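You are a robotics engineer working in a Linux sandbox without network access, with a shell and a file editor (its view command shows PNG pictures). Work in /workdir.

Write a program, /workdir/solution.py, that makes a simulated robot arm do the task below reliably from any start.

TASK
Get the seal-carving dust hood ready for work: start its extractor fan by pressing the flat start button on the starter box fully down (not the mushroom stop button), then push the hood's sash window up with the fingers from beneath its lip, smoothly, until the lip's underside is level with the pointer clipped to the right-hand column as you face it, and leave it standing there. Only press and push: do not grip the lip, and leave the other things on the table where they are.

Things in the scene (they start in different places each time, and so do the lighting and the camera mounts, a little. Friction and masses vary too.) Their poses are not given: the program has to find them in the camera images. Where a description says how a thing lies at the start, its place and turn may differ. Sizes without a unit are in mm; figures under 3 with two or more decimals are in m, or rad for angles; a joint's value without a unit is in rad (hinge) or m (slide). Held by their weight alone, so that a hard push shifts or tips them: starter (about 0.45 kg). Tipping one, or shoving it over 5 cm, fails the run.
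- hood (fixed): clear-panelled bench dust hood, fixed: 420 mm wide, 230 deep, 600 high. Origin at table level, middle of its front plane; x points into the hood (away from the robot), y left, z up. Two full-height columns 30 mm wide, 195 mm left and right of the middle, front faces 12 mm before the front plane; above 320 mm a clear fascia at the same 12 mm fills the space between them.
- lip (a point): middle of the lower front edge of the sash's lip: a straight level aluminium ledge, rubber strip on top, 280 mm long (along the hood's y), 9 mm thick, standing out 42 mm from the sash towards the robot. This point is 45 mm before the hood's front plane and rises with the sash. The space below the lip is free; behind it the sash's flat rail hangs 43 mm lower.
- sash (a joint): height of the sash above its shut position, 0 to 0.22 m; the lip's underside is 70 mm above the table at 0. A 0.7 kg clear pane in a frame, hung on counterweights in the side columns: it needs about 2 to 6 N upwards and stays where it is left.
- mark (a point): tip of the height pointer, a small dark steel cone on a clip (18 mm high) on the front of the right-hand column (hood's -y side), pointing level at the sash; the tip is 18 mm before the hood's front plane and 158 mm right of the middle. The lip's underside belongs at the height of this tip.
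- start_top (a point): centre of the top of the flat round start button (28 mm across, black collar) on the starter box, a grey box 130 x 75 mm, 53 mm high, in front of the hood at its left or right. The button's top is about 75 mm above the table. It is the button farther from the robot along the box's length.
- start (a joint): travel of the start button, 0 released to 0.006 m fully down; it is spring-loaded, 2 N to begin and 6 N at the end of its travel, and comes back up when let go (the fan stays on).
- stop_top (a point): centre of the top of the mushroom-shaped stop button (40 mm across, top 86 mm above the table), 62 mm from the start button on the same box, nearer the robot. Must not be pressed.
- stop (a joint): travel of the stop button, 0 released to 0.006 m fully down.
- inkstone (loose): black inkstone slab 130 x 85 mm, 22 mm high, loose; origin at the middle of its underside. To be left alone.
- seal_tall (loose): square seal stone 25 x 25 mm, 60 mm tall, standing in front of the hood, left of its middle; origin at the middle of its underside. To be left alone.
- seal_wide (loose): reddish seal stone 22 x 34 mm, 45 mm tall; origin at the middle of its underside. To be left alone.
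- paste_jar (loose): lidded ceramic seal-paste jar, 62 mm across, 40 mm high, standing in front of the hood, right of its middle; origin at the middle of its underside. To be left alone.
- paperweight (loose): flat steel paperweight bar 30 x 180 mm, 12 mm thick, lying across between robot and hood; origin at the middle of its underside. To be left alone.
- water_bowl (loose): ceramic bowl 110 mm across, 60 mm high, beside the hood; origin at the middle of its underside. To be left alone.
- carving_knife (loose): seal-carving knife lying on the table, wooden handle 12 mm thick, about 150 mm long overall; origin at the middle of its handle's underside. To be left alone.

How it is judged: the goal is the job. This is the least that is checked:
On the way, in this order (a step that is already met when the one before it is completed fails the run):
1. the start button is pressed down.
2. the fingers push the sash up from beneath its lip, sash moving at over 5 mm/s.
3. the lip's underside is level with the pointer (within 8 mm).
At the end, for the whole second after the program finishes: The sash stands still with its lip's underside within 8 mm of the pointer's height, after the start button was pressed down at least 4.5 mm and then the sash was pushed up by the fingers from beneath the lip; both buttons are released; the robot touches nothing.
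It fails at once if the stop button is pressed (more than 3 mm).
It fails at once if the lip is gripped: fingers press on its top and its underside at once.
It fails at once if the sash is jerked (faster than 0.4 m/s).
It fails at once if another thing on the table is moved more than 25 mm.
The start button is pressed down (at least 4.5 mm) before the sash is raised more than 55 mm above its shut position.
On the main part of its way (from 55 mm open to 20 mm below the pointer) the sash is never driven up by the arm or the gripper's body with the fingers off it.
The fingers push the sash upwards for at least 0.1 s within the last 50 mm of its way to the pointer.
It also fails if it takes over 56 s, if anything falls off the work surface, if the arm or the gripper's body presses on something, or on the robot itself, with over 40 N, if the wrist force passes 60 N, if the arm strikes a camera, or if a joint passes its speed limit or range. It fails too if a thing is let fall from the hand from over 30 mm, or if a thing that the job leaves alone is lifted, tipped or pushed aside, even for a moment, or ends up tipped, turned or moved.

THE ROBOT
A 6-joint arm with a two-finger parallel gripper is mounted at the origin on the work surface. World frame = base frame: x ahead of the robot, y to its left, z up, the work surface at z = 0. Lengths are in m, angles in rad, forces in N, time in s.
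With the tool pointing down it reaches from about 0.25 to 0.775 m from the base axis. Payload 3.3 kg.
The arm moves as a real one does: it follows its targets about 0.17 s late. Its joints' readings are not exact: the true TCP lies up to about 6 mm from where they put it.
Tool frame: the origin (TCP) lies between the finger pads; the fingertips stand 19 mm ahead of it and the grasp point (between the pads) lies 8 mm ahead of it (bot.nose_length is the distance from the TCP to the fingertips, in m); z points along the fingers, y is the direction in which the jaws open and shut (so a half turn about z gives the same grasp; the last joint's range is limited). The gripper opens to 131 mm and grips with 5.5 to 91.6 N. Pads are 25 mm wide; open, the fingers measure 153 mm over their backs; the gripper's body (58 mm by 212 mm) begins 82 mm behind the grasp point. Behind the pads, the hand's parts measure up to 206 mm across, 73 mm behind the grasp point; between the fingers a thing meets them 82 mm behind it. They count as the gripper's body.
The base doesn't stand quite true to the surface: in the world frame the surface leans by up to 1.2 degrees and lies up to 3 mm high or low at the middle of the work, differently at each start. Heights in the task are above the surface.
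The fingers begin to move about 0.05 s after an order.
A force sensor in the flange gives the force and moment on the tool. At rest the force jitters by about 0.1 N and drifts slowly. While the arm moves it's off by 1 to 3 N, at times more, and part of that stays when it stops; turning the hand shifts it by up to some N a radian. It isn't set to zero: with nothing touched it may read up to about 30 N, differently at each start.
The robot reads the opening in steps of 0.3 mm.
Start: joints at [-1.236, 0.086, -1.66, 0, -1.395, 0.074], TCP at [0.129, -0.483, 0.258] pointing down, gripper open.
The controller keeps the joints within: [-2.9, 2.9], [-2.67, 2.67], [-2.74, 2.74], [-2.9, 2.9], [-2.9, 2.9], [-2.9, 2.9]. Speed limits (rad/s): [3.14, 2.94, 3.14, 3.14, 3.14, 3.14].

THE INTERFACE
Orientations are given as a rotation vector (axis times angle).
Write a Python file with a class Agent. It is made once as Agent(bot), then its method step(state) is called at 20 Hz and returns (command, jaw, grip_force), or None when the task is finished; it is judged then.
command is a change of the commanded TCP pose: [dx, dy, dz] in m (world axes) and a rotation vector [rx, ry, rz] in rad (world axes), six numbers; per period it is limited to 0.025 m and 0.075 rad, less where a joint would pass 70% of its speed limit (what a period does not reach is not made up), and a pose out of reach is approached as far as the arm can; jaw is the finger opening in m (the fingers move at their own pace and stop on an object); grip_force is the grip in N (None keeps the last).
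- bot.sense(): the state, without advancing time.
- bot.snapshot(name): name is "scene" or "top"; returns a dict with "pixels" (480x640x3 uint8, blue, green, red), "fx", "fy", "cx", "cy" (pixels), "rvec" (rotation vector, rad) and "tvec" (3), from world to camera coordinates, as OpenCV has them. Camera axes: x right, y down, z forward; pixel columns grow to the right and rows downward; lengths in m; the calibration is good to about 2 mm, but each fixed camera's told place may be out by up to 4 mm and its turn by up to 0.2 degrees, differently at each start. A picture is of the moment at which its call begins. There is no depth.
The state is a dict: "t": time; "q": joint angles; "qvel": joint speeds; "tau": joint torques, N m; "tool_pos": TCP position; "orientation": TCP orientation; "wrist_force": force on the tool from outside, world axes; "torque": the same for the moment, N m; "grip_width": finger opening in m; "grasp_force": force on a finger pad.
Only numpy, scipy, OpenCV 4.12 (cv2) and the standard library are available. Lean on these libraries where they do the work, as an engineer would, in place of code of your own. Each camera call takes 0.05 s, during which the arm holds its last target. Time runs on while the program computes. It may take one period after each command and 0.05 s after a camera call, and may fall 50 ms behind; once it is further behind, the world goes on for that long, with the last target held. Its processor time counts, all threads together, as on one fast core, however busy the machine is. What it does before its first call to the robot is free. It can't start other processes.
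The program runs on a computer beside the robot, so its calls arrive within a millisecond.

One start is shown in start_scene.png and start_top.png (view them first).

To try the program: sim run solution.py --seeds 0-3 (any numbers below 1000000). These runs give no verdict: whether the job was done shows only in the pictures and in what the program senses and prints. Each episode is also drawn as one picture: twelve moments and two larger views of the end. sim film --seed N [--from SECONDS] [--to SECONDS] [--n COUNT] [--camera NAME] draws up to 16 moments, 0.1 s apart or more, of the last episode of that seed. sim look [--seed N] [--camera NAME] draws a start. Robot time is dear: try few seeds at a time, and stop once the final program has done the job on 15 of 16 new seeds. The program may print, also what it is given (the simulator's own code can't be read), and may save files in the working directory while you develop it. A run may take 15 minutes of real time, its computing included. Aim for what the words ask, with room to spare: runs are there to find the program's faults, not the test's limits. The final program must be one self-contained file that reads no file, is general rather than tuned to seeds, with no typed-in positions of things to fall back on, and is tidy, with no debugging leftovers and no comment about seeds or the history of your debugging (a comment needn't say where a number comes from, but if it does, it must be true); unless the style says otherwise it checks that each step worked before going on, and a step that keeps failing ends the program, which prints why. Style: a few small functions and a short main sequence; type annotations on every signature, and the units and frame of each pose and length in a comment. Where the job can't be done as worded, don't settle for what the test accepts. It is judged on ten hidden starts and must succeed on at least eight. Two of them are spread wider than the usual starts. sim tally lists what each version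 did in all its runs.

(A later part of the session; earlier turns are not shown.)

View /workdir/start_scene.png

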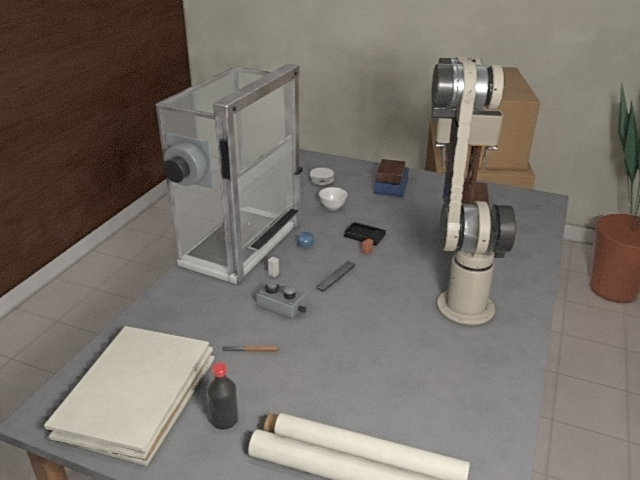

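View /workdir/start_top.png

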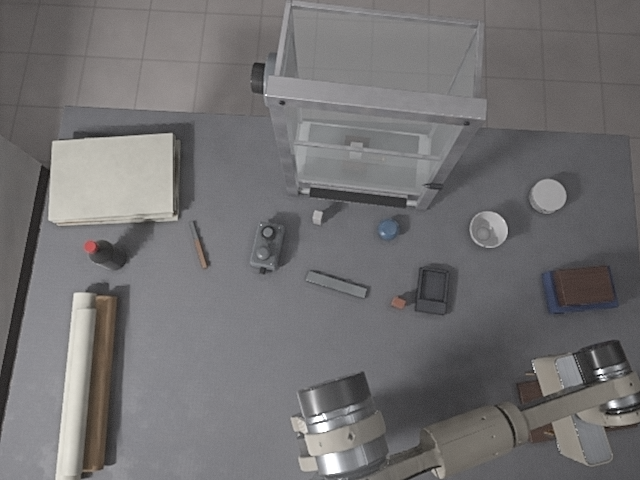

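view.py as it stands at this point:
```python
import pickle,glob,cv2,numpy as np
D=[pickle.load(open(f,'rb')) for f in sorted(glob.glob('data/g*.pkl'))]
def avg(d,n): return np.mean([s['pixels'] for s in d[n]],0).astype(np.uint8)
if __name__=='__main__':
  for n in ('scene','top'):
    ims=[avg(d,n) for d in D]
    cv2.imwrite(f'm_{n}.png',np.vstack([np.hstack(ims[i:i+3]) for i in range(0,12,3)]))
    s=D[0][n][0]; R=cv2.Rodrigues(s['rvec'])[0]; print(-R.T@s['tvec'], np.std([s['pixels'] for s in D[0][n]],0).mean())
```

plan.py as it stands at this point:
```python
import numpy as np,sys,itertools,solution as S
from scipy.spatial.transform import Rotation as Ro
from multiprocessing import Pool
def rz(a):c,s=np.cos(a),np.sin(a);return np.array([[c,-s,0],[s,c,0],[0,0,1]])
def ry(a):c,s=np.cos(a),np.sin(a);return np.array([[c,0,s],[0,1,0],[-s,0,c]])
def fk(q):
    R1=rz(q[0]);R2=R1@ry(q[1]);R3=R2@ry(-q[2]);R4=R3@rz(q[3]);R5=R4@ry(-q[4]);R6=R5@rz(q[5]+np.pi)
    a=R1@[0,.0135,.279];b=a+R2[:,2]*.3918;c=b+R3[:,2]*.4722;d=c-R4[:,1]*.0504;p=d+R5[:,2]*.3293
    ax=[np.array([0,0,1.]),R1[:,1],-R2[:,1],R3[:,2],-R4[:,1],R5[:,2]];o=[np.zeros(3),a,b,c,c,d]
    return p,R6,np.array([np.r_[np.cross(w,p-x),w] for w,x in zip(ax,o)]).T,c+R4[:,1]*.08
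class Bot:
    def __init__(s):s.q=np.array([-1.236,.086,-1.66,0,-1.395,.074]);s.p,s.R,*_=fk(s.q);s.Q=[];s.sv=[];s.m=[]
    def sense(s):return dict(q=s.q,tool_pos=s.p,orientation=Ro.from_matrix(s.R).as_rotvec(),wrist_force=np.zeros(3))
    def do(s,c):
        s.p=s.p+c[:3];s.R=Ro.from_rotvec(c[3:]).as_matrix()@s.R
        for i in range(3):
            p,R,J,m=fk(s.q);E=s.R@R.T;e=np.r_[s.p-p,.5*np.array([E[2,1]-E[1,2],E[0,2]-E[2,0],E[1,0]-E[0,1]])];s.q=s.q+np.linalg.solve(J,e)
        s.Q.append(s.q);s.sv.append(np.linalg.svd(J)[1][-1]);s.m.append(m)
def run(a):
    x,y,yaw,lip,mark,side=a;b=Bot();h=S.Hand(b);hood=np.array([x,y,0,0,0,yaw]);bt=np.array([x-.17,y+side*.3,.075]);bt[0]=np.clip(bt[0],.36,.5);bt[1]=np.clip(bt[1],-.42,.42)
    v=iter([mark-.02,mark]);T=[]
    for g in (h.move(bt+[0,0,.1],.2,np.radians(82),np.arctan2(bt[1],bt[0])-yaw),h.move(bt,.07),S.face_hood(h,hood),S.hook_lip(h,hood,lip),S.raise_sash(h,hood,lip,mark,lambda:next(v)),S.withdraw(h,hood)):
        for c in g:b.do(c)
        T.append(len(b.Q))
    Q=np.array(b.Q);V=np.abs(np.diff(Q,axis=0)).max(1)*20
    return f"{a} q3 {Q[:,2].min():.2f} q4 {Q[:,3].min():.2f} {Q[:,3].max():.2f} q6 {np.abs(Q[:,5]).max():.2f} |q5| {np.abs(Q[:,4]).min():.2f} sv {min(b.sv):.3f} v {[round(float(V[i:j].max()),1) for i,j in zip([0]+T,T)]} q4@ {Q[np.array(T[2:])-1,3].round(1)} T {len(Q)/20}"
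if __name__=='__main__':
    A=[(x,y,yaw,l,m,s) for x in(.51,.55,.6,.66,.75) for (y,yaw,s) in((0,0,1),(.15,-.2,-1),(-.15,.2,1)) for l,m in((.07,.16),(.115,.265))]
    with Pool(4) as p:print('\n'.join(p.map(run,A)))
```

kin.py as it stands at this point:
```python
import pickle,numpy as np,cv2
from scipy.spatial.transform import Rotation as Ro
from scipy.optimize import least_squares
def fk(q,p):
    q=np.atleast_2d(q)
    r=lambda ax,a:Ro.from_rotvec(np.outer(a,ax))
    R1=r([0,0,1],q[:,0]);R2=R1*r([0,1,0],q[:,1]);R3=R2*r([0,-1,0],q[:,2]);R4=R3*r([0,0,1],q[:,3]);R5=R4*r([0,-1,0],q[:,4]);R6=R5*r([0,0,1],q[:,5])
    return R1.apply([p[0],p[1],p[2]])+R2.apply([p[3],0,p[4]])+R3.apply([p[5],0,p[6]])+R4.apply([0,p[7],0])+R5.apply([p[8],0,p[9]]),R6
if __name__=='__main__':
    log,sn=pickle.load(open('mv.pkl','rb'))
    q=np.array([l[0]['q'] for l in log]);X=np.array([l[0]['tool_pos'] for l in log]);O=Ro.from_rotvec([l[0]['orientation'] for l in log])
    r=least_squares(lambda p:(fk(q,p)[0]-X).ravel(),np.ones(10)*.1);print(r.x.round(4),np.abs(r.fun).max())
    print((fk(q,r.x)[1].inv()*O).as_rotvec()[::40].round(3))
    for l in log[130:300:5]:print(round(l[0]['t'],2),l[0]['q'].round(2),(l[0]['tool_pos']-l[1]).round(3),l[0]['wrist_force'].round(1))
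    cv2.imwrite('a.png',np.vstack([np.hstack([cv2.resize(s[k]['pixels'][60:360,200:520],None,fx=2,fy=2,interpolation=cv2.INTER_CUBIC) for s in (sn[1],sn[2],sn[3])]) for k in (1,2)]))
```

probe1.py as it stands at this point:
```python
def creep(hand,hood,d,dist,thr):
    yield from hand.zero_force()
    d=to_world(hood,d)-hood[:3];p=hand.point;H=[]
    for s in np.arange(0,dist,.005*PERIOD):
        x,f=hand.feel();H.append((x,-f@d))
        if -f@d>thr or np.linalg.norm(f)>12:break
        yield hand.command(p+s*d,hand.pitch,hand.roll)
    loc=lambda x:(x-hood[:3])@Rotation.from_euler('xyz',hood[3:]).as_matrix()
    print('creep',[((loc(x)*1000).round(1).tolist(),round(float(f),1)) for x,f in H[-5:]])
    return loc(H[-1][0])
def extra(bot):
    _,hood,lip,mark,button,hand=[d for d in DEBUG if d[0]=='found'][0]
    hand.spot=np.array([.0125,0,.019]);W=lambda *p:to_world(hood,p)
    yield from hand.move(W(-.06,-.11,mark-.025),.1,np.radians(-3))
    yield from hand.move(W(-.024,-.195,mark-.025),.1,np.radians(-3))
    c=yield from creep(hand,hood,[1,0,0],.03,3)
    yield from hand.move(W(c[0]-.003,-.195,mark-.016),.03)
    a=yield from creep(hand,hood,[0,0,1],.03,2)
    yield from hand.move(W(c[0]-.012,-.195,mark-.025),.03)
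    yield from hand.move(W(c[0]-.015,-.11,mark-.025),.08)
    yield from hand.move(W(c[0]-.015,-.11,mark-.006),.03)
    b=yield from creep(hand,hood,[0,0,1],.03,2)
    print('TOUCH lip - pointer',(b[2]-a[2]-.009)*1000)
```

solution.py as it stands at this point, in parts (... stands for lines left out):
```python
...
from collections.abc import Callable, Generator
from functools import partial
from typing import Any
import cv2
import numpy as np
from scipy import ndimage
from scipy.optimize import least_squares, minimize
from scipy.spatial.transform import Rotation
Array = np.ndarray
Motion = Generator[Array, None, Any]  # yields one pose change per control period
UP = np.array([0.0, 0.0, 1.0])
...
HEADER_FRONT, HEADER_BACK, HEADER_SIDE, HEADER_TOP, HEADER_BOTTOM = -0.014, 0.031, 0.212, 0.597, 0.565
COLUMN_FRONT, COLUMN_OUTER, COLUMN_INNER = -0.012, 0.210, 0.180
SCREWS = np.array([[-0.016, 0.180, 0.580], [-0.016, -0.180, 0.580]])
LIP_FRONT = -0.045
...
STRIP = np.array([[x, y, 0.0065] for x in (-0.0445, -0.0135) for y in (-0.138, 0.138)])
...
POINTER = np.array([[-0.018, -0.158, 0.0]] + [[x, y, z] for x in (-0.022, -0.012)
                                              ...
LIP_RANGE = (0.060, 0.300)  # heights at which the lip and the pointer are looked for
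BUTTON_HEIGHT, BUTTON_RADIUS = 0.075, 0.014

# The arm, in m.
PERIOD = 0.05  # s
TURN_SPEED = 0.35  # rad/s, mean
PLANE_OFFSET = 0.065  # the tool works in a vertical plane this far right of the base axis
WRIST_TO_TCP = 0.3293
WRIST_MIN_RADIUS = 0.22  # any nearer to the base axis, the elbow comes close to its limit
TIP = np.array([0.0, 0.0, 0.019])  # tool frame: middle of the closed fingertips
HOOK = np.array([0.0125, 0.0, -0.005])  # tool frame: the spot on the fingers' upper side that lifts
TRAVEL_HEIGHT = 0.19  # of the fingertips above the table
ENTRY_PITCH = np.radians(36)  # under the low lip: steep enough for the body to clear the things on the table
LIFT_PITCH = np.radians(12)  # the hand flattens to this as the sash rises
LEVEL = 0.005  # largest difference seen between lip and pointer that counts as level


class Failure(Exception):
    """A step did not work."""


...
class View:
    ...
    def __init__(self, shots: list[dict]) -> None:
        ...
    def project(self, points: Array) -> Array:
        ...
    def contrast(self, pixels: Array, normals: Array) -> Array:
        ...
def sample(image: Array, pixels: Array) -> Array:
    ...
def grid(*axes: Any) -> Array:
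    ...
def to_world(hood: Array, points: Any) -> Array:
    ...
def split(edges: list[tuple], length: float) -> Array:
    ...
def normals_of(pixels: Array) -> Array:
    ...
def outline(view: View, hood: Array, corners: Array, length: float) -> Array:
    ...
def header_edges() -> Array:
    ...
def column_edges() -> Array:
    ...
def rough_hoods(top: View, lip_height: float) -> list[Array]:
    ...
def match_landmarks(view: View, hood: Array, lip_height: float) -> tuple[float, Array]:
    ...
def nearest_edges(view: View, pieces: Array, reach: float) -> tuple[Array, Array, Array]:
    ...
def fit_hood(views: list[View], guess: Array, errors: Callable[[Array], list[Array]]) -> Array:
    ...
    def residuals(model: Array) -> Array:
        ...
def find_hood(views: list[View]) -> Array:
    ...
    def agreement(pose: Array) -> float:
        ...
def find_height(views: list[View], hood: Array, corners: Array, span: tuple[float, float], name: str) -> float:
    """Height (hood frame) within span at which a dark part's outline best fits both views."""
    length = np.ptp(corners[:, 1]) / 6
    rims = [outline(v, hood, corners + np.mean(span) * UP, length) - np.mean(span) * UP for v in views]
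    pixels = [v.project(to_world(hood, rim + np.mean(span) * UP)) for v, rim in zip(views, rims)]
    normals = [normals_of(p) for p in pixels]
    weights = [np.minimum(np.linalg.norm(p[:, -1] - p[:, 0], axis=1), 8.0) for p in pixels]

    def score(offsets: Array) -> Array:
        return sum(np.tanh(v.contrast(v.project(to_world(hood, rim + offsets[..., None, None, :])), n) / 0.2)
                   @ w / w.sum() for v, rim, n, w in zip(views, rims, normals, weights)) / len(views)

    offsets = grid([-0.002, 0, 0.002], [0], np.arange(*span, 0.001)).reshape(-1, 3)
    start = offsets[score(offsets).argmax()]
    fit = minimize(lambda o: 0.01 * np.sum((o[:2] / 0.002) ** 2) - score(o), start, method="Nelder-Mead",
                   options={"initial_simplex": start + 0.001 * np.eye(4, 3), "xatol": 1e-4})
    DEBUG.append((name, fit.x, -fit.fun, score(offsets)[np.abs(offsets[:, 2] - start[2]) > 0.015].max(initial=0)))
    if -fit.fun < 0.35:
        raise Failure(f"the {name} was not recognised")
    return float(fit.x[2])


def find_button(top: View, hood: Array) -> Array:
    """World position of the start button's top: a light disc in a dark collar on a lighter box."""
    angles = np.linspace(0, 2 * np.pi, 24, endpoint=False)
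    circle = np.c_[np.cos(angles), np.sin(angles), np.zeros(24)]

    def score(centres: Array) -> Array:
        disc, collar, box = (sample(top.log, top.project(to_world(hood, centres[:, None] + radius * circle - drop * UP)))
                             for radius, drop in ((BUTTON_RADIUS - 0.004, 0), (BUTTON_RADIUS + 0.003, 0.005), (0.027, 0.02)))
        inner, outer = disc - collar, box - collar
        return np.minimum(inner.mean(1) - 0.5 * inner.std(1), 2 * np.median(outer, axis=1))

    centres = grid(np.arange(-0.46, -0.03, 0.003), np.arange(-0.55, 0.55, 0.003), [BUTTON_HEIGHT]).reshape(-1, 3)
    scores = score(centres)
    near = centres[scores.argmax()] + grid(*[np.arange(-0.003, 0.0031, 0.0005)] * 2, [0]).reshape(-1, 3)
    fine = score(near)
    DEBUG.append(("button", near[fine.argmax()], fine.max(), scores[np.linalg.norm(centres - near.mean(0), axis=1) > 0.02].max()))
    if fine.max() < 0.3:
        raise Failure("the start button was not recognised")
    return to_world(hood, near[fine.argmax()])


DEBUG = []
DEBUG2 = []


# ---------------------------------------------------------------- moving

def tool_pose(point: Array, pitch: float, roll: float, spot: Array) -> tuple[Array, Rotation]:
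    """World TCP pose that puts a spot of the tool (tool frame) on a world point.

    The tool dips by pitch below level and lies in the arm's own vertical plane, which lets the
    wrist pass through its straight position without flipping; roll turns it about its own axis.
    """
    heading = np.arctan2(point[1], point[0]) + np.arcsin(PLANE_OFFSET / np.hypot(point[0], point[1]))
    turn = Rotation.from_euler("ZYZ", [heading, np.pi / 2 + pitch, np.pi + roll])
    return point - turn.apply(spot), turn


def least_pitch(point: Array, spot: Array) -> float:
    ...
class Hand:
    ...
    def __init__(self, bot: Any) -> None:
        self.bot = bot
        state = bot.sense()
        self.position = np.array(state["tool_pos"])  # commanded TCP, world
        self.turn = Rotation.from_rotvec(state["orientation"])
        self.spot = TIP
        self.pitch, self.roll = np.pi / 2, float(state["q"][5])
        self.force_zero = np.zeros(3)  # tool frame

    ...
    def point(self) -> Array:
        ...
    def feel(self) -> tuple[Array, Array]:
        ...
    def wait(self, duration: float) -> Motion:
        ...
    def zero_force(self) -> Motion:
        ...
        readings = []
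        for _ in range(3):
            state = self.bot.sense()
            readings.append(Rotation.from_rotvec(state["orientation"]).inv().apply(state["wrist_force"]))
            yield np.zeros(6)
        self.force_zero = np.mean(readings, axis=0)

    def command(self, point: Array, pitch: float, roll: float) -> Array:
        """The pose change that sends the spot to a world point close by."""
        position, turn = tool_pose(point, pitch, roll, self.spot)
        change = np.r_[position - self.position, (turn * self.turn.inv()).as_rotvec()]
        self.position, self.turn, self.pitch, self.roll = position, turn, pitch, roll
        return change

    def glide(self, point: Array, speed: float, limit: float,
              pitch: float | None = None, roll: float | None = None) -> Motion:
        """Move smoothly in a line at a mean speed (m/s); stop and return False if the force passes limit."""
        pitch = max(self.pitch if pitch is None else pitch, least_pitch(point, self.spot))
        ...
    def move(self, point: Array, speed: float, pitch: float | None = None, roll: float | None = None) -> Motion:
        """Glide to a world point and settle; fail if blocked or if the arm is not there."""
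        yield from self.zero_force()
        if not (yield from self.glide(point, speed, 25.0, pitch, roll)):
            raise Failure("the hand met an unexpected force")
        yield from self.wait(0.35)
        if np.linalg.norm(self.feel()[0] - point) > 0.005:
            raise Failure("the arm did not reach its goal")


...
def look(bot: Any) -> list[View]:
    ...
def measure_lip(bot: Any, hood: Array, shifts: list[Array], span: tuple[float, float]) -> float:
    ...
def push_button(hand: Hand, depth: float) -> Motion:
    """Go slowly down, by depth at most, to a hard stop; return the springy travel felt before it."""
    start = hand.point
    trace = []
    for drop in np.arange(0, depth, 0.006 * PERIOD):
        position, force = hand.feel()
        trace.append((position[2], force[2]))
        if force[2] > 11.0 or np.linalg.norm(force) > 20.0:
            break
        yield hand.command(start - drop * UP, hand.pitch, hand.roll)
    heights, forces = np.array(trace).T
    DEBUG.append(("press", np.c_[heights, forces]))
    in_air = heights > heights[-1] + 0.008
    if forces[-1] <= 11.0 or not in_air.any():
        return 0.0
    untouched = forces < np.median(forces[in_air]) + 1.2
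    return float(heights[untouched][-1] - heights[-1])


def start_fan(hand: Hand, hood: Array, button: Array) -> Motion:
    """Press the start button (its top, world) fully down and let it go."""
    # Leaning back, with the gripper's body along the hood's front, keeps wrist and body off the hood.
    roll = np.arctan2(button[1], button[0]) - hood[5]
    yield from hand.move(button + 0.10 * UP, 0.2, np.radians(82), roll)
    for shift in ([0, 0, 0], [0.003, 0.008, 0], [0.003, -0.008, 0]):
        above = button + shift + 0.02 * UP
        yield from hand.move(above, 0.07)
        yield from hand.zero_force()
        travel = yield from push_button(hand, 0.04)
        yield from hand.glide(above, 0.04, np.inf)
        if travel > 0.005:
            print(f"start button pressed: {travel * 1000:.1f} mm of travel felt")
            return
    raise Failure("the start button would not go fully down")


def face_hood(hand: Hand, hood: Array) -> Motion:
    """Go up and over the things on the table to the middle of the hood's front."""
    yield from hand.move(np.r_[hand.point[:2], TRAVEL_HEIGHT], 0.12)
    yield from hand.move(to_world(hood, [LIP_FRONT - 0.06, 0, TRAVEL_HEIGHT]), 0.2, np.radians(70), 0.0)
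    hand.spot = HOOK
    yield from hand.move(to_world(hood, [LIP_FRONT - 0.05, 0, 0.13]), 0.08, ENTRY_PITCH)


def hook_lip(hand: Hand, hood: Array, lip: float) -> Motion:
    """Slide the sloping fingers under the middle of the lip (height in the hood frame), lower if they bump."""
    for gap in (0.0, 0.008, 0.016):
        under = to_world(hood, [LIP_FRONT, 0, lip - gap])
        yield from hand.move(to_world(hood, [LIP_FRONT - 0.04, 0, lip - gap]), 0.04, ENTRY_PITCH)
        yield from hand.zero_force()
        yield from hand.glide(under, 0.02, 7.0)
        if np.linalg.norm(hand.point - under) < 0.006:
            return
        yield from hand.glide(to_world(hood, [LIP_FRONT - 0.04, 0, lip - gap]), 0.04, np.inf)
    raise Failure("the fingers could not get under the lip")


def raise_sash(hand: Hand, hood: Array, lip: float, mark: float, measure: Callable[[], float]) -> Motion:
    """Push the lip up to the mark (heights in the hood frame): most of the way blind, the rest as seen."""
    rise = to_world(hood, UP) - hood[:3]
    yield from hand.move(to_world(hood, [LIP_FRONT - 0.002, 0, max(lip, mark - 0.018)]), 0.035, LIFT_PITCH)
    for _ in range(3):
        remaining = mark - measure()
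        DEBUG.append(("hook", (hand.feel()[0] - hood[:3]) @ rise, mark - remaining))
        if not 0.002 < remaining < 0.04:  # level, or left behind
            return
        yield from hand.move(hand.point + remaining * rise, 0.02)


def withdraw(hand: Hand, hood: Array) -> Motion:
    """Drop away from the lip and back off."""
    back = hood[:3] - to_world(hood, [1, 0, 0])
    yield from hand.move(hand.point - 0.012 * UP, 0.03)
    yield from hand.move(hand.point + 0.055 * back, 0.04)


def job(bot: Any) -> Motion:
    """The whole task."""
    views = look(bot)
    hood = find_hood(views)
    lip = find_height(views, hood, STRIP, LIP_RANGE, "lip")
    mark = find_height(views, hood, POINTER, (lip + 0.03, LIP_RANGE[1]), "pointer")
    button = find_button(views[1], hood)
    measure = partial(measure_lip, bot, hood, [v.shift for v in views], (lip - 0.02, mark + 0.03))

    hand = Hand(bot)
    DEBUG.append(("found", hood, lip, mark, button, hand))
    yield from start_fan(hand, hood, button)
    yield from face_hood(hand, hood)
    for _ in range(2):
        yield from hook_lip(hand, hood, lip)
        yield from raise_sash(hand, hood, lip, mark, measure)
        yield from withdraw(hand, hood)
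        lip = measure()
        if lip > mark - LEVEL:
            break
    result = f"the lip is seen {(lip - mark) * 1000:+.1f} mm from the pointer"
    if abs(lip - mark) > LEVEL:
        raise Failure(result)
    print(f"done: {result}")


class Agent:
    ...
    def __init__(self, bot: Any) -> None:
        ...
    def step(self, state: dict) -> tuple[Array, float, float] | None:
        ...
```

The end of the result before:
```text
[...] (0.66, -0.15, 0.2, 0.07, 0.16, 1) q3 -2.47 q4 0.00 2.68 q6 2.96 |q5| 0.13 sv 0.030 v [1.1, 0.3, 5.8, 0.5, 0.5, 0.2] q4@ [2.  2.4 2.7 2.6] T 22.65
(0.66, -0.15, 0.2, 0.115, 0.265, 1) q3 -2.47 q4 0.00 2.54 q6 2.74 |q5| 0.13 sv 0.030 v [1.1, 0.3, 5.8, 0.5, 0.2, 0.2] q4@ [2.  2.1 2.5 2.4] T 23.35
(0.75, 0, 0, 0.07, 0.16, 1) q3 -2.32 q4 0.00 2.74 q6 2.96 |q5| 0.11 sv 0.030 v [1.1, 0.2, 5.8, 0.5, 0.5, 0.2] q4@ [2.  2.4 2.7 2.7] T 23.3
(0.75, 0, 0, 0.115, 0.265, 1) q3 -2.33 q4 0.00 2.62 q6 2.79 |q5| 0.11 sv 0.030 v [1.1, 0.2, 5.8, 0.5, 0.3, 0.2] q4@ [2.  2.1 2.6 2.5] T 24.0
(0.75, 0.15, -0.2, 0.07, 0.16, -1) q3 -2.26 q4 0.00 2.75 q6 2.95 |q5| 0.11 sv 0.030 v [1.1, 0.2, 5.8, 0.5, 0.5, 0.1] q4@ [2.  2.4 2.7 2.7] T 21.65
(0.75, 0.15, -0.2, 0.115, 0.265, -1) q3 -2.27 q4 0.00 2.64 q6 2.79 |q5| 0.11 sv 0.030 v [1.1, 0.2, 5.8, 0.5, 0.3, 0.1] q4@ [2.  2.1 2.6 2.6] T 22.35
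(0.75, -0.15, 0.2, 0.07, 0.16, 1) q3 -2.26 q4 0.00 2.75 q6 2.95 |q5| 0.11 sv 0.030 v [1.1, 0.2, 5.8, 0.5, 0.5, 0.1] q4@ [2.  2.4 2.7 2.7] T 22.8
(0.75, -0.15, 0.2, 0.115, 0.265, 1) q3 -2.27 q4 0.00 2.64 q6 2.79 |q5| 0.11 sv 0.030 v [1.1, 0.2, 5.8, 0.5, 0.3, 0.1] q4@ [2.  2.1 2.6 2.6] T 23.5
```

```bash
cd /workdir; cp v_inplane.py solution.py; python3 - <<'E'
s=open('solution.py').read()
def rep(a,b):
    global s
    assert a in s,a
    s=s.replace(a,b)
rep('''PLANE_OFFSET = 0.0369  # the tool works in a vertical plane this far right of the base axis
''','''ARM_PLANE = 0.0369  # with joint 4 at zero, the tool lies in a vertical plane this far right of the base axis
SKEW_PLANE = 0.075  # a tool plane this far right keeps the wrist from ever coming straight
NEAR_LIP = 0.525  # a lip nearer to the base axis than this would be lifted with a nearly straight wrist
''')
rep("WRIST_MIN_RADIUS = 0.22","WRIST_MIN_RADIUS = 0.212")
i=s.index("def tool_pose");j=s.index("    turn = Rotation.from_euler(\"ZYZ\"")
s=s[:i]+'''def tool_pose(point: Array, pitch: float, roll: float, plane: float, spot: Array) -> tuple[Array, Rotation]:
    """World TCP pose that puts a spot of the tool (tool frame) on a world point.

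    The tool's axis dips by pitch below level, in a vertical plane that passes the given distance
    to the right of the base axis; roll turns the tool about that axis from level jaws.
    """
    heading = np.arctan2(point[1], point[0]) + np.arcsin(plane / np.hypot(point[0], point[1]))
'''+s[j:]
rep("        self.pitch, self.roll = np.pi / 2, float(state[\"q\"][5])\n","        self.pitch, self.roll, self.plane = np.pi / 2, float(state[\"q\"][5]), ARM_PLANE\n")
rep('''    def command(self, point: Array, pitch: float, roll: float) -> Array:
        """The pose change that sends the spot to a world point close by."""
        position, turn = tool_pose(point, pitch, roll, self.spot)
        change = np.r_[position - self.position, (turn * self.turn.inv()).as_rotvec()]
        self.position, self.turn, self.pitch, self.roll = position, turn, pitch, roll
''','''    def command(self, point: Array) -> Array:
        """The pose change that sends the spot to a world point close by."""
        position, turn = tool_pose(point, self.pitch, self.roll, self.plane, self.spot)
        change = np.r_[position - self.position, (turn * self.turn.inv()).as_rotvec()]
        self.position, self.turn = position, turn
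''')
i=s.index("    def glide");j=s.index("            raise Failure(\"the hand met")
s=s[:i]+'''    def glide(self, point: Array, speed: float, limit: float, **attitude: float) -> Motion:
        """Move smoothly to a world point at a mean speed (m/s), taking on any new pitch, roll or plane.

        Stops and returns False if the force passes limit.
        """
        start = np.r_[self.point, self.pitch, self.roll, self.plane]
        way = np.r_[point, max(attitude.get("pitch", self.pitch), least_pitch(point, self.spot)),
                    attitude.get("roll", self.roll), attitude.get("plane", self.plane)] - start
        steps = int(max(np.linalg.norm(way[:3]) / speed, np.abs(way[3:5]).max() / TURN_SPEED, 0.3) / PERIOD)
        for share in 0.5 - 0.5 * np.cos(np.linspace(0, np.pi, steps + 1)[1:]):
            if np.linalg.norm(self.feel()[1]) > limit:
                return False
            goal = start + share * way
            self.pitch, self.roll, self.plane = goal[3:]
            yield self.command(goal[:3])
        return True

    def move(self, point: Array, speed: float, **attitude: float) -> Motion:
        """Glide to a world point and settle; fail if blocked or if the arm is not there."""
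        yield from self.zero_force()
        if not (yield from self.glide(point, speed, 25.0, **attitude)):
'''+s[j:]
rep("hand.command(start - drop * UP, hand.pitch, hand.roll)","hand.command(start - drop * UP)")
rep("0.2, np.radians(82), roll)","0.2, pitch=np.radians(82), roll=roll)")
i=s.index("def face_hood");j=s.index("def hook_lip")
s=s[:i]+'''def face_hood(hand: Hand, hood: Array) -> Motion:
    """Go over the things on the table to the front of the lip and tilt the fingers towards it.

    Near its straight position the wrist tends to flip. With room enough it is swung through that
    position once, briskly and in the arm's plane; at a near hood it is led slowly around it.
    """
    near = np.hypot(*to_world(hood, [LIP_FRONT, 0, 0.1])[:2]) < NEAR_LIP
    yield from hand.move(np.r_[hand.point[:2], TRAVEL_HEIGHT], 0.12)
    yield from hand.move(to_world(hood, [LIP_FRONT - 0.06, 0, TRAVEL_HEIGHT]), 0.2,
                         pitch=np.radians(70), roll=0.0, plane=SKEW_PLANE if near else ARM_PLANE)
    hand.spot = HOOK
    yield from hand.move(to_world(hood, [LIP_FRONT - STAND_OFF, 0, 0.10]), 0.02 if near else 0.06, pitch=ENTRY_PITCH)


'''+s[j:]
rep('''        under = to_world(hood, [LIP_FRONT, 0, lip - gap])
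        yield from hand.move(to_world(hood, [LIP_FRONT - 0.04, 0, lip - gap]), 0.04, ENTRY_PITCH)
''','''        outside, under = to_world(hood, [[LIP_FRONT - STAND_OFF, 0, lip - gap], [LIP_FRONT, 0, lip - gap]])
        yield from hand.move(outside, 0.03, pitch=ENTRY_PITCH)
''')
rep("hand.glide(to_world(hood, [LIP_FRONT - 0.04, 0, lip - gap]), 0.04, np.inf)","hand.glide(outside, 0.03, np.inf)")
rep("hand.glide(under, 0.02, 7.0)","hand.glide(under, 0.02, 7.0, pitch=ENTRY_PITCH)")
rep('''    yield from hand.move(to_world(hood, [LIP_FRONT - 0.002, 0, max(lip, mark - 0.018)]), 0.035, LIFT_PITCH)''',
'''    pitch = LIFT_PITCH if hand.plane < SKEW_PLANE - 0.001 else ENTRY_PITCH
    yield from hand.move(to_world(hood, [LIP_FRONT - 0.002, 0, max(lip, mark - 0.018)]), 0.035, pitch=pitch)''')
rep('''    yield from hand.move(hand.point - 0.012 * UP, 0.03)
    yield from hand.move(hand.point + 0.055 * back, 0.04)''','''    yield from hand.move(hand.point - 0.015 * UP, 0.02)
    yield from hand.move(hand.point + STAND_OFF * back - 0.035 * UP, 0.025)''')
rep("LEVEL = 0.005","STAND_OFF = 0.04  # of the hook from the lip's front edge, with the fingertips clear of it\nLEVEL = 0.005")
open('solution.py','w').write(s)
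E
sed -i 's/.2,np.radians(82),np.arctan2(bt\[1\],bt\[0\])-yaw)/.2,pitch=np.radians(82),roll=np.arctan2(bt[1],bt[0])-yaw)/; s/for x in(.51,.55,.6,.66,.75)/for x in(.5,.53,.55,.568,.572,.59,.66,.75)/; s/((0,0,1),(.15,-.2,-1),(-.15,.2,1))/((0,0,1),(.15,-.2,-1))/' plan.py
sed -i 's/|q5| {np.abs(Q\[:,4\]).min():.2f} sv {min(b.sv):.3f}/|q5| {np.abs(Q[T[2]:,4]).min():.2f} sv {min(b.sv[T[2]:]):.3f}/' plan.py
OMP_NUM_THREADS=1 python3 plan.py
for f in 2 3 5; do sed "s/^exec(src)/exec(src.replace('2 * np.median','$f * np.median'))/" t9.py > t10.py; python3 t10.py | awk '{if(a==""||$1<a)a=$1; if($2>b)b=$2} END{print a,b}'; done; sed -i 's/r.x.round(4)/r.x.round(6)/' kin.py; python3 kin.py | head -2
```

```text
(0.5, 0, 0, 0.07, 0.16, 1) q3 -2.63 q4 -0.00 1.79 q6 2.13 |q5| 0.23 sv 0.032 v [1.2, 0.3, 0.7, 1.2, 1.0, 0.3] q4@ [0.4 1.8 0.6 0.4] T 28.1
(0.5, 0, 0, 0.115, 0.265, 1) q3 -2.62 q4 -0.00 1.23 q6 1.45 |q5| 0.26 sv 0.034 v [1.2, 0.3, 0.7, 0.9, 0.6, 0.1] q4@ [0.4 1.2 0.3 0.2] T 29.4
(0.5, 0.15, -0.2, 0.07, 0.16, -1) q3 -2.58 q4 0.00 2.15 q6 2.55 |q5| 0.26 sv 0.035 v [0.8, 0.3, 0.8, 0.8, 0.6, 0.5] q4@ [1.2 2.1 1.3 1. ] T 25.85
(0.5, 0.15, -0.2, 0.115, 0.265, -1) q3 -2.58 q4 0.00 1.81 q6 2.12 |q5| 0.26 sv 0.035 v [0.8, 0.3, 0.8, 0.8, 0.8, 0.1] q4@ [1.2 1.8 0.4 0.3] T 27.15
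(0.53, 0, 0, 0.07, 0.16, 1) q3 -2.59 q4 -0.00 2.15 q6 2.55 |q5| 0.25 sv 0.034 v [1.2, 0.3, 0.7, 0.8, 0.6, 0.5] q4@ [1.1 2.2 1.3 0.9] T 28.1
(0.53, 0, 0, 0.115, 0.265, 1) q3 -2.59 q4 -0.00 1.82 q6 2.12 |q5| 0.25 sv 0.034 v [1.2, 0.3, 0.7, 0.9, 0.8, 0.1] q4@ [1.1 1.8 0.4 0.3] T 29.4
(0.53, 0.15, -0.2, 0.07, 0.16, -1) q3 -2.59 q4 0.00 2.22 q6 2.58 |q5| 0.27 sv 0.045 v [0.8, 0.3, 1.4, 0.4, 0.6, 0.5] q4@ [1.9 2.2 1.4 1.8] T 25.85
(0.53, 0.15, -0.2, 0.115, 0.265, -1) q3 -2.58 q4 0.00 1.92 q6 2.26 |q5| 0.24 sv 0.037 v [0.8, 0.3, 1.4, 0.5, 0.8, 0.1] q4@ [1.9 1.9 0.4 0.7] T 27.15
(0.55, 0, 0, 0.07, 0.16, 1) q3 -2.59 q4 -0.00 2.21 q6 2.58 |q5| 0.28 sv 0.044 v [1.2, 0.3, 1.2, 0.6, 0.6, 0.5] q4@ [1.7 2.2 1.4 1.5] T 28.1
(0.55, 0, 0, 0.115, 0.265, 1) q3 -2.58 q4 -0.00 1.89 q6 2.18 |q5| 0.25 sv 0.037 v [1.2, 0.3, 1.2, 0.6, 0.8, 0.1] q4@ [1.7 1.9 0.4 0.5] T 29.4
(0.55, 0.15, -0.2, 0.07, 0.16, -1) q3 -2.70 q4 -0.00 0.00 q6 0.18 |q5| 0.33 sv 0.060 v [0.8, 0.3, 1.0, 0.2, 0.5, 0.4] q4@ [-0. -0. -0. -0.] T 22.0
(0.55, 0.15, -0.2, 0.115, 0.265, -1) q3 -2.69 q4 -0.00 0.00 q6 0.18 |q5| 0.05 sv 0.007 v [0.8, 0.3, 1.0, 0.2, 0.1, 0.4] q4@ [-0. -0. -0. -0.] T 23.25
(0.568, 0, 0, 0.07, 0.16, 1) q3 -2.58 q4 -0.00 2.24 q6 2.59 |q5| 0.26 sv 0.046 v [1.1, 0.3, 1.4, 0.4, 0.5, 0.5] q4@ [1.9 2.2 1.5 1.8] T 28.05
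(0.568, 0, 0, 0.115, 0.265, 1) q3 -2.57 q4 -0.00 1.94 q6 2.28 |q5| 0.23 sv 0.038 v [1.1, 0.3, 1.4, 0.5, 0.8, 0.2] q4@ [1.9 1.9 0.4 0.7] T 29.35
(0.568, 0.15, -0.2, 0.07, 0.16, -1) q3 -2.68 q4 -0.00 0.00 q6 0.16 |q5| 0.34 sv 0.065 v [0.8, 0.3, 1.0, 0.2, 0.5, 0.2] q4@ [-0. -0. -0. -0.] T 22.0
(0.568, 0.15, -0.2, 0.115, 0.265, -1) q3 -2.68 q4 -0.00 0.00 q6 0.16 |q5| 0.28 sv 0.045 v [0.8, 0.3, 1.0, 0.2, 0.2, 0.2] q4@ [-0. -0. -0. -0.] T 23.3
(0.572, 0, 0, 0.07, 0.16, 1) q3 -2.71 q4 -0.00 0.00 q6 0.64 |q5| 0.33 sv 0.057 v [1.1, 0.3, 1.0, 0.2, 0.4, 0.4] q4@ [-0. -0. -0. -0.] T 24.2
(0.572, 0, 0, 0.115, 0.265, 1) q3 -2.68 q4 -0.00 0.00 q6 0.64 |q5| 0.00 sv 0.000 v [1.1, 0.3, 1.0, 0.2, 0.1, 0.4] q4@ [-0. -0. -0.  0.] T 25.45
(0.572, 0.15, -0.2, 0.07, 0.16, -1) q3 -2.67 q4 -0.00 0.00 q6 0.16 |q5| 0.34 sv 0.066 v [0.8, 0.3, 1.0, 0.2, 0.5, 0.2] q4@ [-0. -0. -0. -0.] T 22.05
(0.572, 0.15, -0.2, 0.115, 0.265, -1) q3 -2.69 q4 -0.00 0.00 q6 0.16 |q5| 0.28 sv 0.054 v [0.8, 0.3, 1.0, 0.2, 0.2, 0.2] q4@ [-0. -0. -0. -0.] T 23.3
(0.59, 0, 0, 0.07, 0.16, 1) q3 -2.69 q4 -0.00 0.00 q6 0.62 |q5| 0.34 sv 0.063 v [1.1, 0.3, 1.0, 0.2, 0.5, 0.3] q4@ [-0. -0. -0. -0.] T 24.1
(0.59, 0, 0, 0.115, 0.265, 1) q3 -2.67 q4 -0.00 0.00 q6 0.62 |q5| 0.18 sv 0.026 v [1.1, 0.3, 1.0, 0.2, 0.2, 0.3] q4@ [-0. -0. -0. -0.] T 25.4
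(0.59, 0.15, -0.2, 0.07, 0.16, -1) q3 -2.61 q4 -0.00 0.00 q6 0.14 |q5| 0.34 sv 0.071 v [0.8, 0.3, 1.0, 0.2, 0.5, 0.1] q4@ [-0. -0. -0. -0.] T 22.1
(0.59, 0.15, -0.2, 0.115, 0.265, -1) q3 -2.68 q4 -0.00 0.00 q6 0.14 |q5| 0.29 sv 0.059 v [0.8, 0.3, 1.0, 0.2, 0.2, 0.1] q4@ [-0. -0. -0. -0.] T 23.35
(0.66, 0, 0, 0.07, 0.16, 1) q3 -2.52 q4 -0.00 0.00 q6 0.55 |q5| 0.34 sv 0.078 v [1.0, 0.2, 1.0, 0.2, 0.5, 0.1] q4@ [-0. -0. -0. -0.] T 24.05
(0.66, 0, 0, 0.115, 0.265, 1) q3 -2.58 q4 -0.00 0.00 q6 0.55 |q5| 0.28 sv 0.067 v [1.0, 0.2, 1.0, 0.2, 0.2, 0.1] q4@ [-0. -0. -0. -0.] T 25.35
(0.66, 0.15, -0.2, 0.07, 0.16, -1) q3 -2.46 q4 -0.00 0.00 q6 0.10 |q5| 0.33 sv 0.081 v [0.7, 0.3, 1.0, 0.1, 0.5, 0.1] q4@ [-0. -0. -0. -0.] T 22.3
(0.66, 0.15, -0.2, 0.115, 0.265, -1) q3 -2.51 q4 -0.00 0.00 q6 0.10 |q5| 0.27 sv 0.070 v [0.7, 0.3, 1.0, 0.1, 0.2, 0.1] q4@ [-0. -0.  0.  0.] T 23.6
(0.75, 0, 0, 0.07, 0.16, 1) q3 -2.30 q4 -0.00 0.00 q6 0.54 |q5| 0.29 sv 0.082 v [1.0, 0.2, 1.0, 0.1, 0.5, 0.1] q4@ [-0. -0. -0. -0.] T 24.15
(0.75, 0, 0, 0.115, 0.265, 1) q3 -2.35 q4 -0.00 0.00 q6 0.54 |q5| 0.22 sv 0.067 v [1.0, 0.2, 1.0, 0.1, 0.2, 0.1] q4@ [-0. -0. -0. -0.] T 25.45
(0.75, 0.15, -0.2, 0.07, 0.16, -1) q3 -2.25 q4 -0.00 0.00 q6 0.09 |q5| 0.27 sv 0.080 v [0.7, 0.2, 1.0, 0.1, 0.5, 0.1] q4@ [-0. -0. -0. -0.] T 22.5
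(0.75, 0.15, -0.2, 0.115, 0.265, -1) q3 -2.29 q4 -0.00 0.00 q6 0.09 |q5| 0.21 sv 0.064 v [0.7, 0.2, 1.0, 0.1, 0.2, 0.1] q4@ [-0. -0. -0. -0.] T 23.8
0.39 0.27
0.39 0.27
0.39 0.39
[ 0.       0.01348  0.27899 -0.       0.39176 -0.       0.4722  -0.05044
  0.       0.3293 ] 4.440892098500626e-16
```

```bash
cd /workdir; python3 - <<'E'
s=open('solution.py').read()
def rep(a,b):
    global s
    assert a in s,a
    s=s.replace(a,b)
rep("ARM_PLANE = 0.0369 ","ARM_PLANE = 0.03696 ")
rep("NEAR_LIP = 0.525","NEAR_LIP = 0.54")
rep("    pitch = LIFT_PITCH if hand.plane < SKEW_PLANE - 0.001 else ENTRY_PITCH\n","    pitch = NEAR_LIFT_PITCH if is_near(hood) else LIFT_PITCH\n")
rep("    near = np.hypot(*to_world(hood, [LIP_FRONT, 0, 0.1])[:2]) < NEAR_LIP\n","    near = is_near(hood)\n")
rep("def face_hood",'''def is_near(hood: Array) -> bool:
    """Whether the hood stands so near that the wrist has to be kept skewed."""
    return bool(np.hypot(*to_world(hood, [LIP_FRONT, 0, 0.1])[:2]) < NEAR_LIP)


def face_hood''')
rep("LIFT_PITCH = np.radians(12)","LIFT_PITCH, NEAR_LIFT_PITCH = np.radians([12, 26])")
rep("-fit.fun < 0.35","-fit.fun < 0.3")
i=s.index("def find_button");j=s.index("DEBUG = []")
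s=s[:i]+'''def find_button(views: list[View], hood: Array) -> Array:
    """World position of the start button's top: from above, a light disc in a dark collar on a lighter box."""
    scene, top = views
    angles = np.linspace(0, 2 * np.pi, 24, endpoint=False)
    circle = np.c_[np.cos(angles), np.sin(angles), np.zeros(24)]

    def ring(view: View, centres: Array, radius: float, drop: float) -> Array:
        return sample(view.log, view.project(to_world(hood, centres[:, None] + radius * circle - drop * UP)))

    def score(centres: Array) -> Array:
        collar = ring(top, centres, BUTTON_RADIUS + 0.003, 0.005)
        inner = ring(top, centres, BUTTON_RADIUS - 0.004, 0.0) - collar
        outer = ring(top, centres, 0.027, 0.02) - collar
        return np.minimum(inner.mean(1) - 0.5 * inner.std(1), 2 * np.median(outer, axis=1))

    centres = grid(np.arange(-0.46, -0.03, 0.003), np.arange(-0.55, 0.55, 0.003), [BUTTON_HEIGHT]).reshape(-1, 3)
    scores = score(centres)
    likely = np.argsort(scores)[-300:]
    # From the side, too, the collar has to be darker than the box around it.
    side = np.median(ring(scene, centres[likely], 0.032, 0.022), axis=1) - ring(scene, centres[likely], 0.016, 0.014).mean(1)
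    combined = scores[likely] + np.clip(side, -0.3, 0.3)
    best = centres[likely[combined.argmax()]]
    DEBUG.append(("button", best, combined.max(), combined[np.linalg.norm(centres[likely] - best, axis=1) > 0.02].max()))
    if combined.max() < 0.4:
        raise Failure("the start button was not recognised")
    around = best + grid(*[np.arange(-0.003, 0.0031, 0.0005)] * 2, [0]).reshape(-1, 3)
    return to_world(hood, around[score(around).argmax()])


'''+s[j:]
rep("find_button(views[1], hood)","find_button(views, hood)")
open('solution.py','w').write(s)
E
sed -i 's/for x in(.5,.53,.55,.568,.572,.59,.66,.75)/for x in(.5,.53,.56,.584,.587)/' plan.py;OMP_NUM_THREADS=1 python3 plan.py
cat > t11.py <<'E'
from view import *;from solution import *
for d in D:
    V=[View(d[n]) for n in('scene','top')]
    try:find_button(V,find_hood(V))
    except Failure:pass
    print((DEBUG[-1][1]*1000).round(),np.round(DEBUG[-1][2:],2),end=';')
E
python3 t11.py
```

```text
(0.5, 0, 0, 0.07, 0.16, 1) q3 -2.63 q4 0.00 1.79 q6 2.13 |q5| 0.23 sv 0.032 v [1.2, 0.3, 0.7, 1.2, 1.0, 0.3] q4@ [0.4 1.8 0.6 0.4] T 28.1
(0.5, 0, 0, 0.115, 0.265, 1) q3 -2.62 q4 0.00 1.23 q6 1.45 |q5| 0.26 sv 0.034 v [1.2, 0.3, 0.7, 0.9, 0.6, 0.1] q4@ [0.4 1.2 0.3 0.2] T 29.4
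(0.5, 0.15, -0.2, 0.07, 0.16, -1) q3 -2.58 q4 0.00 2.15 q6 2.55 |q5| 0.26 sv 0.035 v [0.8, 0.3, 0.8, 0.8, 0.5, 0.5] q4@ [1.2 2.1 1.5 1. ] T 25.85
(0.5, 0.15, -0.2, 0.115, 0.265, -1) q3 -2.58 q4 0.00 1.81 q6 2.12 |q5| 0.26 sv 0.035 v [0.8, 0.3, 0.8, 0.8, 0.7, 0.2] q4@ [1.2 1.8 0.5 0.3] T 27.15
(0.53, 0, 0, 0.07, 0.16, 1) q3 -2.59 q4 0.00 2.15 q6 2.55 |q5| 0.25 sv 0.034 v [1.2, 0.3, 0.7, 0.8, 0.4, 0.7] q4@ [1.1 2.2 1.5 0.9] T 28.1
(0.53, 0, 0, 0.115, 0.265, 1) q3 -2.59 q4 0.00 1.82 q6 2.12 |q5| 0.25 sv 0.034 v [1.2, 0.3, 0.7, 0.9, 0.6, 0.3] q4@ [1.1 1.8 0.6 0.3] T 29.4
(0.53, 0.15, -0.2, 0.07, 0.16, -1) q3 -2.59 q4 0.00 2.22 q6 2.58 |q5| 0.40 sv 0.057 v [0.8, 0.3, 1.4, 0.4, 0.2, 0.3] q4@ [1.9 2.2 2.1 1.8] T 25.85
(0.53, 0.15, -0.2, 0.115, 0.265, -1) q3 -2.58 q4 0.00 1.92 q6 2.26 |q5| 0.30 sv 0.037 v [0.8, 0.3, 1.4, 0.5, 0.4, 0.6] q4@ [1.9 1.9 1.2 0.7] T 27.15
(0.56, 0, 0, 0.07, 0.16, 1) q3 -2.60 q4 0.00 2.23 q6 2.59 |q5| 0.38 sv 0.055 v [1.2, 0.3, 1.4, 0.4, 0.2, 0.3] q4@ [1.9 2.2 2.1 1.8] T 28.05
(0.56, 0, 0, 0.115, 0.265, 1) q3 -2.59 q4 0.00 1.92 q6 2.26 |q5| 0.29 sv 0.037 v [1.2, 0.3, 1.4, 0.5, 0.4, 0.7] q4@ [1.9 1.9 1.3 0.6] T 29.35
(0.56, 0.15, -0.2, 0.07, 0.16, -1) q3 -2.60 q4 0.00 2.29 q6 2.71 |q5| 0.41 sv 0.066 v [0.8, 0.3, 1.5, 0.4, 0.2, 0.2] q4@ [2.  2.3 2.2 2.3] T 25.9
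(0.56, 0.15, -0.2, 0.115, 0.265, -1) q3 -2.55 q4 0.00 2.01 q6 2.33 |q5| 0.30 sv 0.051 v [0.8, 0.3, 1.5, 0.5, 0.4, 0.4] q4@ [2.  2.  1.4 1.7] T 27.2
(0.584, 0, 0, 0.07, 0.16, 1) q3 -2.60 q4 0.00 2.27 q6 2.61 |q5| 0.41 sv 0.065 v [1.1, 0.3, 1.5, 0.4, 0.2, 0.2] q4@ [2.  2.3 2.2 2.2] T 28.0
(0.584, 0, 0, 0.115, 0.265, 1) q3 -2.54 q4 0.00 1.99 q6 2.32 |q5| 0.30 sv 0.050 v [1.1, 0.3, 1.5, 0.5, 0.4, 0.4] q4@ [2.  2.  1.4 1.5] T 29.3
(0.584, 0.15, -0.2, 0.07, 0.16, -1) q3 -2.64 q4 -0.02 0.00 q6 0.15 |q5| 0.34 sv 0.069 v [0.8, 0.3, 1.0, 0.2, 0.5, 0.1] q4@ [-0. -0. -0. -0.] T 22.1
(0.584, 0.15, -0.2, 0.115, 0.265, -1) q3 -2.69 q4 -0.02 0.00 q6 0.15 |q5| 0.29 sv 0.057 v [0.8, 0.3, 1.0, 0.2, 0.2, 0.1] q4@ [-0. -0. -0. -0.] T 23.35
(0.587, 0, 0, 0.07, 0.16, 1) q3 -2.69 q4 -0.00 0.02 q6 0.62 |q5| 0.34 sv 0.062 v [1.1, 0.3, 1.0, 0.2, 0.5, 0.4] q4@ [-0. -0. -0. -0.] T 24.1
(0.587, 0, 0, 0.115, 0.265, 1) q3 -2.67 q4 -0.00 0.02 q6 0.62 |q5| 0.13 sv 0.019 v [1.1, 0.3, 1.0, 0.2, 0.2, 0.4] q4@ [-0. -0. -0. -0.] T 25.4
(0.587, 0.15, -0.2, 0.07, 0.16, -1) q3 -2.62 q4 -0.01 0.00 q6 0.15 |q5| 0.34 sv 0.070 v [0.8, 0.3, 1.0, 0.2, 0.5, 0.2] q4@ [-0. -0. -0. -0.] T 22.05
(0.587, 0.15, -0.2, 0.115, 0.265, -1) q3 -2.69 q4 -0.01 0.00 q6 0.15 |q5| 0.29 sv 0.058 v [0.8, 0.3, 1.0, 0.2, 0.2, 0.1] q4@ [-0. -0. -0. -0.] T 23.35
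[-142.  260.   75.] [0.97 0.38];[-127. -325.   75.] [1.08 0.41];[-154. -265.   75.] [1.04 0.4 ];[-187. -328.   75.] [0.93 0.36];[-127. -295.   75.] [1.17 0.4 ];[-232.  275.   75.] [0.88 0.41];[-196. -268.   75.] [1.  0.4];[-256. -250.   75.] [1.16 0.38];[-211. -346.   75.] [1.1  0.34];[-196.  242.   75.] [1.06 0.42];[-169.  287.   75.] [0.88 0.4 ];[-256.  320.   75.] [0.99 0.38];[-223. -295.   75.] [1.13 0.39];[-118.  344.   75.] [0.95 0.35];[-142.  272.   75.] [0.85 0.46];[-154. -334.   75.] [0.83 0.43];[-157. -325.   75.] [1.33 0.37];[-235. -301.   75.] [0.96 0.42];[-184.  248.   75.] [1.   0.45];[-193. -277.   75.] [0.93 0.41];[-223.  284.   75.] [0.96 0.43];[-232. -301.   75.] [1.05 0.38];[-154. -355.   75.] [0.97 0.37];[-184. -259.   75.] [1.05 0.41];[-196.  254.   75.] [0.99 0.38];[-154.  353.   75.] [0.86 0.37];[-160.  323.   75.] [1.08 0.41];[-229. -310.   75.] [0.95 0.42];[-124.  278.   75.] [0.66 0.47];[-223. -262.   75.] [1.15 0.43];[-196. -334.   75.] [1.14 0.38];[-241.  257.   75.] [1.02 0.37];[-229. -259.   75.] [1.03 0.39];[-175. -277.   75.] [0.87 0.39];[-214.  335.   75.] [0.76 0.38];[-211.  338.   75.] [0.9  0.41];
```

```bash
cd /workdir; python3 - <<'E'
s=open('solution.py').read();o=open('v_inplane.py').read()
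cut=lambda t:(t.index("def find_button"),t.index("DEBUG = []"))
i,j=cut(s);k,l=cut(o)
s=(s[:i]+o[k:l]+s[j:]).replace("find_button(views, hood)","find_button(views[1], hood)")
open('solution.py','w').write(s)
import re
p=open('probe1.py').read()
p=p.replace(",np.radians(-3))",",pitch=np.radians(-3))").replace(",hand.pitch,hand.roll)",")")
open('probe1.py','w').write(p)
E
cat solution.py devtail.py > dev.py; sim run dev.py --seeds 112,11 | grep -v 'press \['; cat solution.py devtail.py probe1.py > dev2.py; sim run dev2.py --seeds 100,101 | grep -E 'seed|peaks|done|stop|TOUCH|qmin|found'
```

```text
seed 112: ran (38.63 s, 1.28 s of it while the program computed)
  peaks (forces smoothed over 0.04 s; joint_speed as a share of its limit): {'wrist_N': 16.68, 'joint_speed': 0.38}
  printed:
    start button pressed: 6.6 mm of travel felt
    done: the lip is seen +1.7 mm from the pointer
    lip [-0.0003 -0.0002  0.0829] 0.7951873062967788 0.45303693921383364
    pointer [-0.0002  0.0006  0.2435] 0.6685681077608552 0.33173268692042385
    button [-0.1965  0.2555  0.075 ] 0.7359710563022634 0.19676763831882288
    found [ 0.5355  0.0888 -0.0047 -0.0098 -0.0137 -0.1452] 0.0828744401692553 0.24347845224191678 [0.3772 0.3709 0.0651]
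    lip [-0.0001 -0.0003  0.2205] 0.820706462375809 0.5157988150575213
    hook 0.22548644388252706 0.22049093648393336
    lip [-0.0003 -0.0004  0.2443] 0.8099864337865548 0.5260506212019742
    hook 0.24881388378098424 0.24429616434112966
    lip [-0.0001 -0.0003  0.2452] 0.8097813708395298 0.5131213808466583
    qmin [-1.2361 -0.6544 -2.589  -0.0014 -1.4163 -2.5109] qmax [ 0.8472  0.2057 -1.6608  2.1456 -0.2361  0.9231]
seed 11: ran (37.62 s, 1.17 s of it while the program computed)
  peaks (forces smoothed over 0.04 s; joint_speed as a share of its limit): {'wrist_N': 14.97, 'joint_speed': 0.47}
  printed:
    start button pressed: 6.7 mm of travel felt
    done: the lip is seen +0.1 mm from the pointer
    lip [-0.0003 -0.0004  0.0792] 0.7396583297182352 0.350309208289114
    pointer [0.0007 0.0008 0.1763] 0.730698160436065 0.42463552108347336
    button [-0.1685  0.2865  0.075 ] 0.6013365913995263 0.24122656430186168
    found [ 0.5807  0.0456 -0.005  -0.0098 -0.0048 -0.1446] 0.0792476569215859 0.17625238030124457 [0.455  0.3541 0.0663]
    lip [-0.0006 -0.0007  0.1527] 0.7508623781303662 0.3790243914009924
    hook 0.15862371176270473 0.15269185304373772
    lip [-0.0004 -0.0008  0.1742] 0.7485133286896449 0.33268273048846225
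    hook 0.18137067279684901 0.1742345910392746
    lip [-0.0002 -0.0006  0.1761] 0.750336268320262 0.3344370820570288
    hook 0.18369754332620733 0.17609304480549914
    lip [ 0.     -0.0005  0.1763] 0.7592751990128163 0.3558994962460982
    qmin [-1.236  -0.5273 -2.5993 -0.0013 -1.3952 -2.5766] qmax [ 0.7257  0.3117 -1.6608  2.2495 -0.2064  0.8067]
seed 11 drawn, picture: /workdir/pics/film_50_11.png
seed 112 drawn, picture: /workdir/pics/film_50_112.png
2 run
seed 100: ran (44.27 s, 1.22 s of it while the program computed)
  peaks (forces smoothed over 0.04 s; joint_speed as a share of its limit): {'wrist_N': 16.17, 'joint_speed': 0.31}
    done: the lip is seen -1.6 mm from the pointer
    TOUCH lip - pointer 0.16623036258032498
    found [ 0.6749 -0.0809 -0.0052 -0.0072  0.0086 -0.1426] 0.10639118966693051 0.23819490416737416 [ 0.4752 -0.3896  0.0735]
    qmin [-1.2361 -0.0243 -2.5176 -0.0017 -1.3953 -0.5452] qmax [-0.0492  0.4928 -1.5486  0.0074  1.3706  0.074 ]
seed 101: ran (46.49 s, 1.29 s of it while the program computed)
  peaks (forces smoothed over 0.04 s; joint_speed as a share of its limit): {'wrist_N': 18.25, 'joint_speed': 0.31}
    done: the lip is seen -0.6 mm from the pointer
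    TOUCH lip - pointer 0.7304908847890565
    found [ 0.6858  0.1    -0.0032 -0.0109 -0.0189  0.0242] 0.08621867894553048 0.24617780312780252 [ 0.4686 -0.201   0.0708]
    qmin [-1.236  -0.0761 -2.5098 -0.0012 -1.3952 -0.4305] qmax [ 0.2332  0.446  -1.6608  0.0054  1.3488  0.074 ]
seed 100 drawn, picture: /workdir/pics/film_52_100.png
seed 101 drawn, picture: /workdir/pics/film_52_101.png
```

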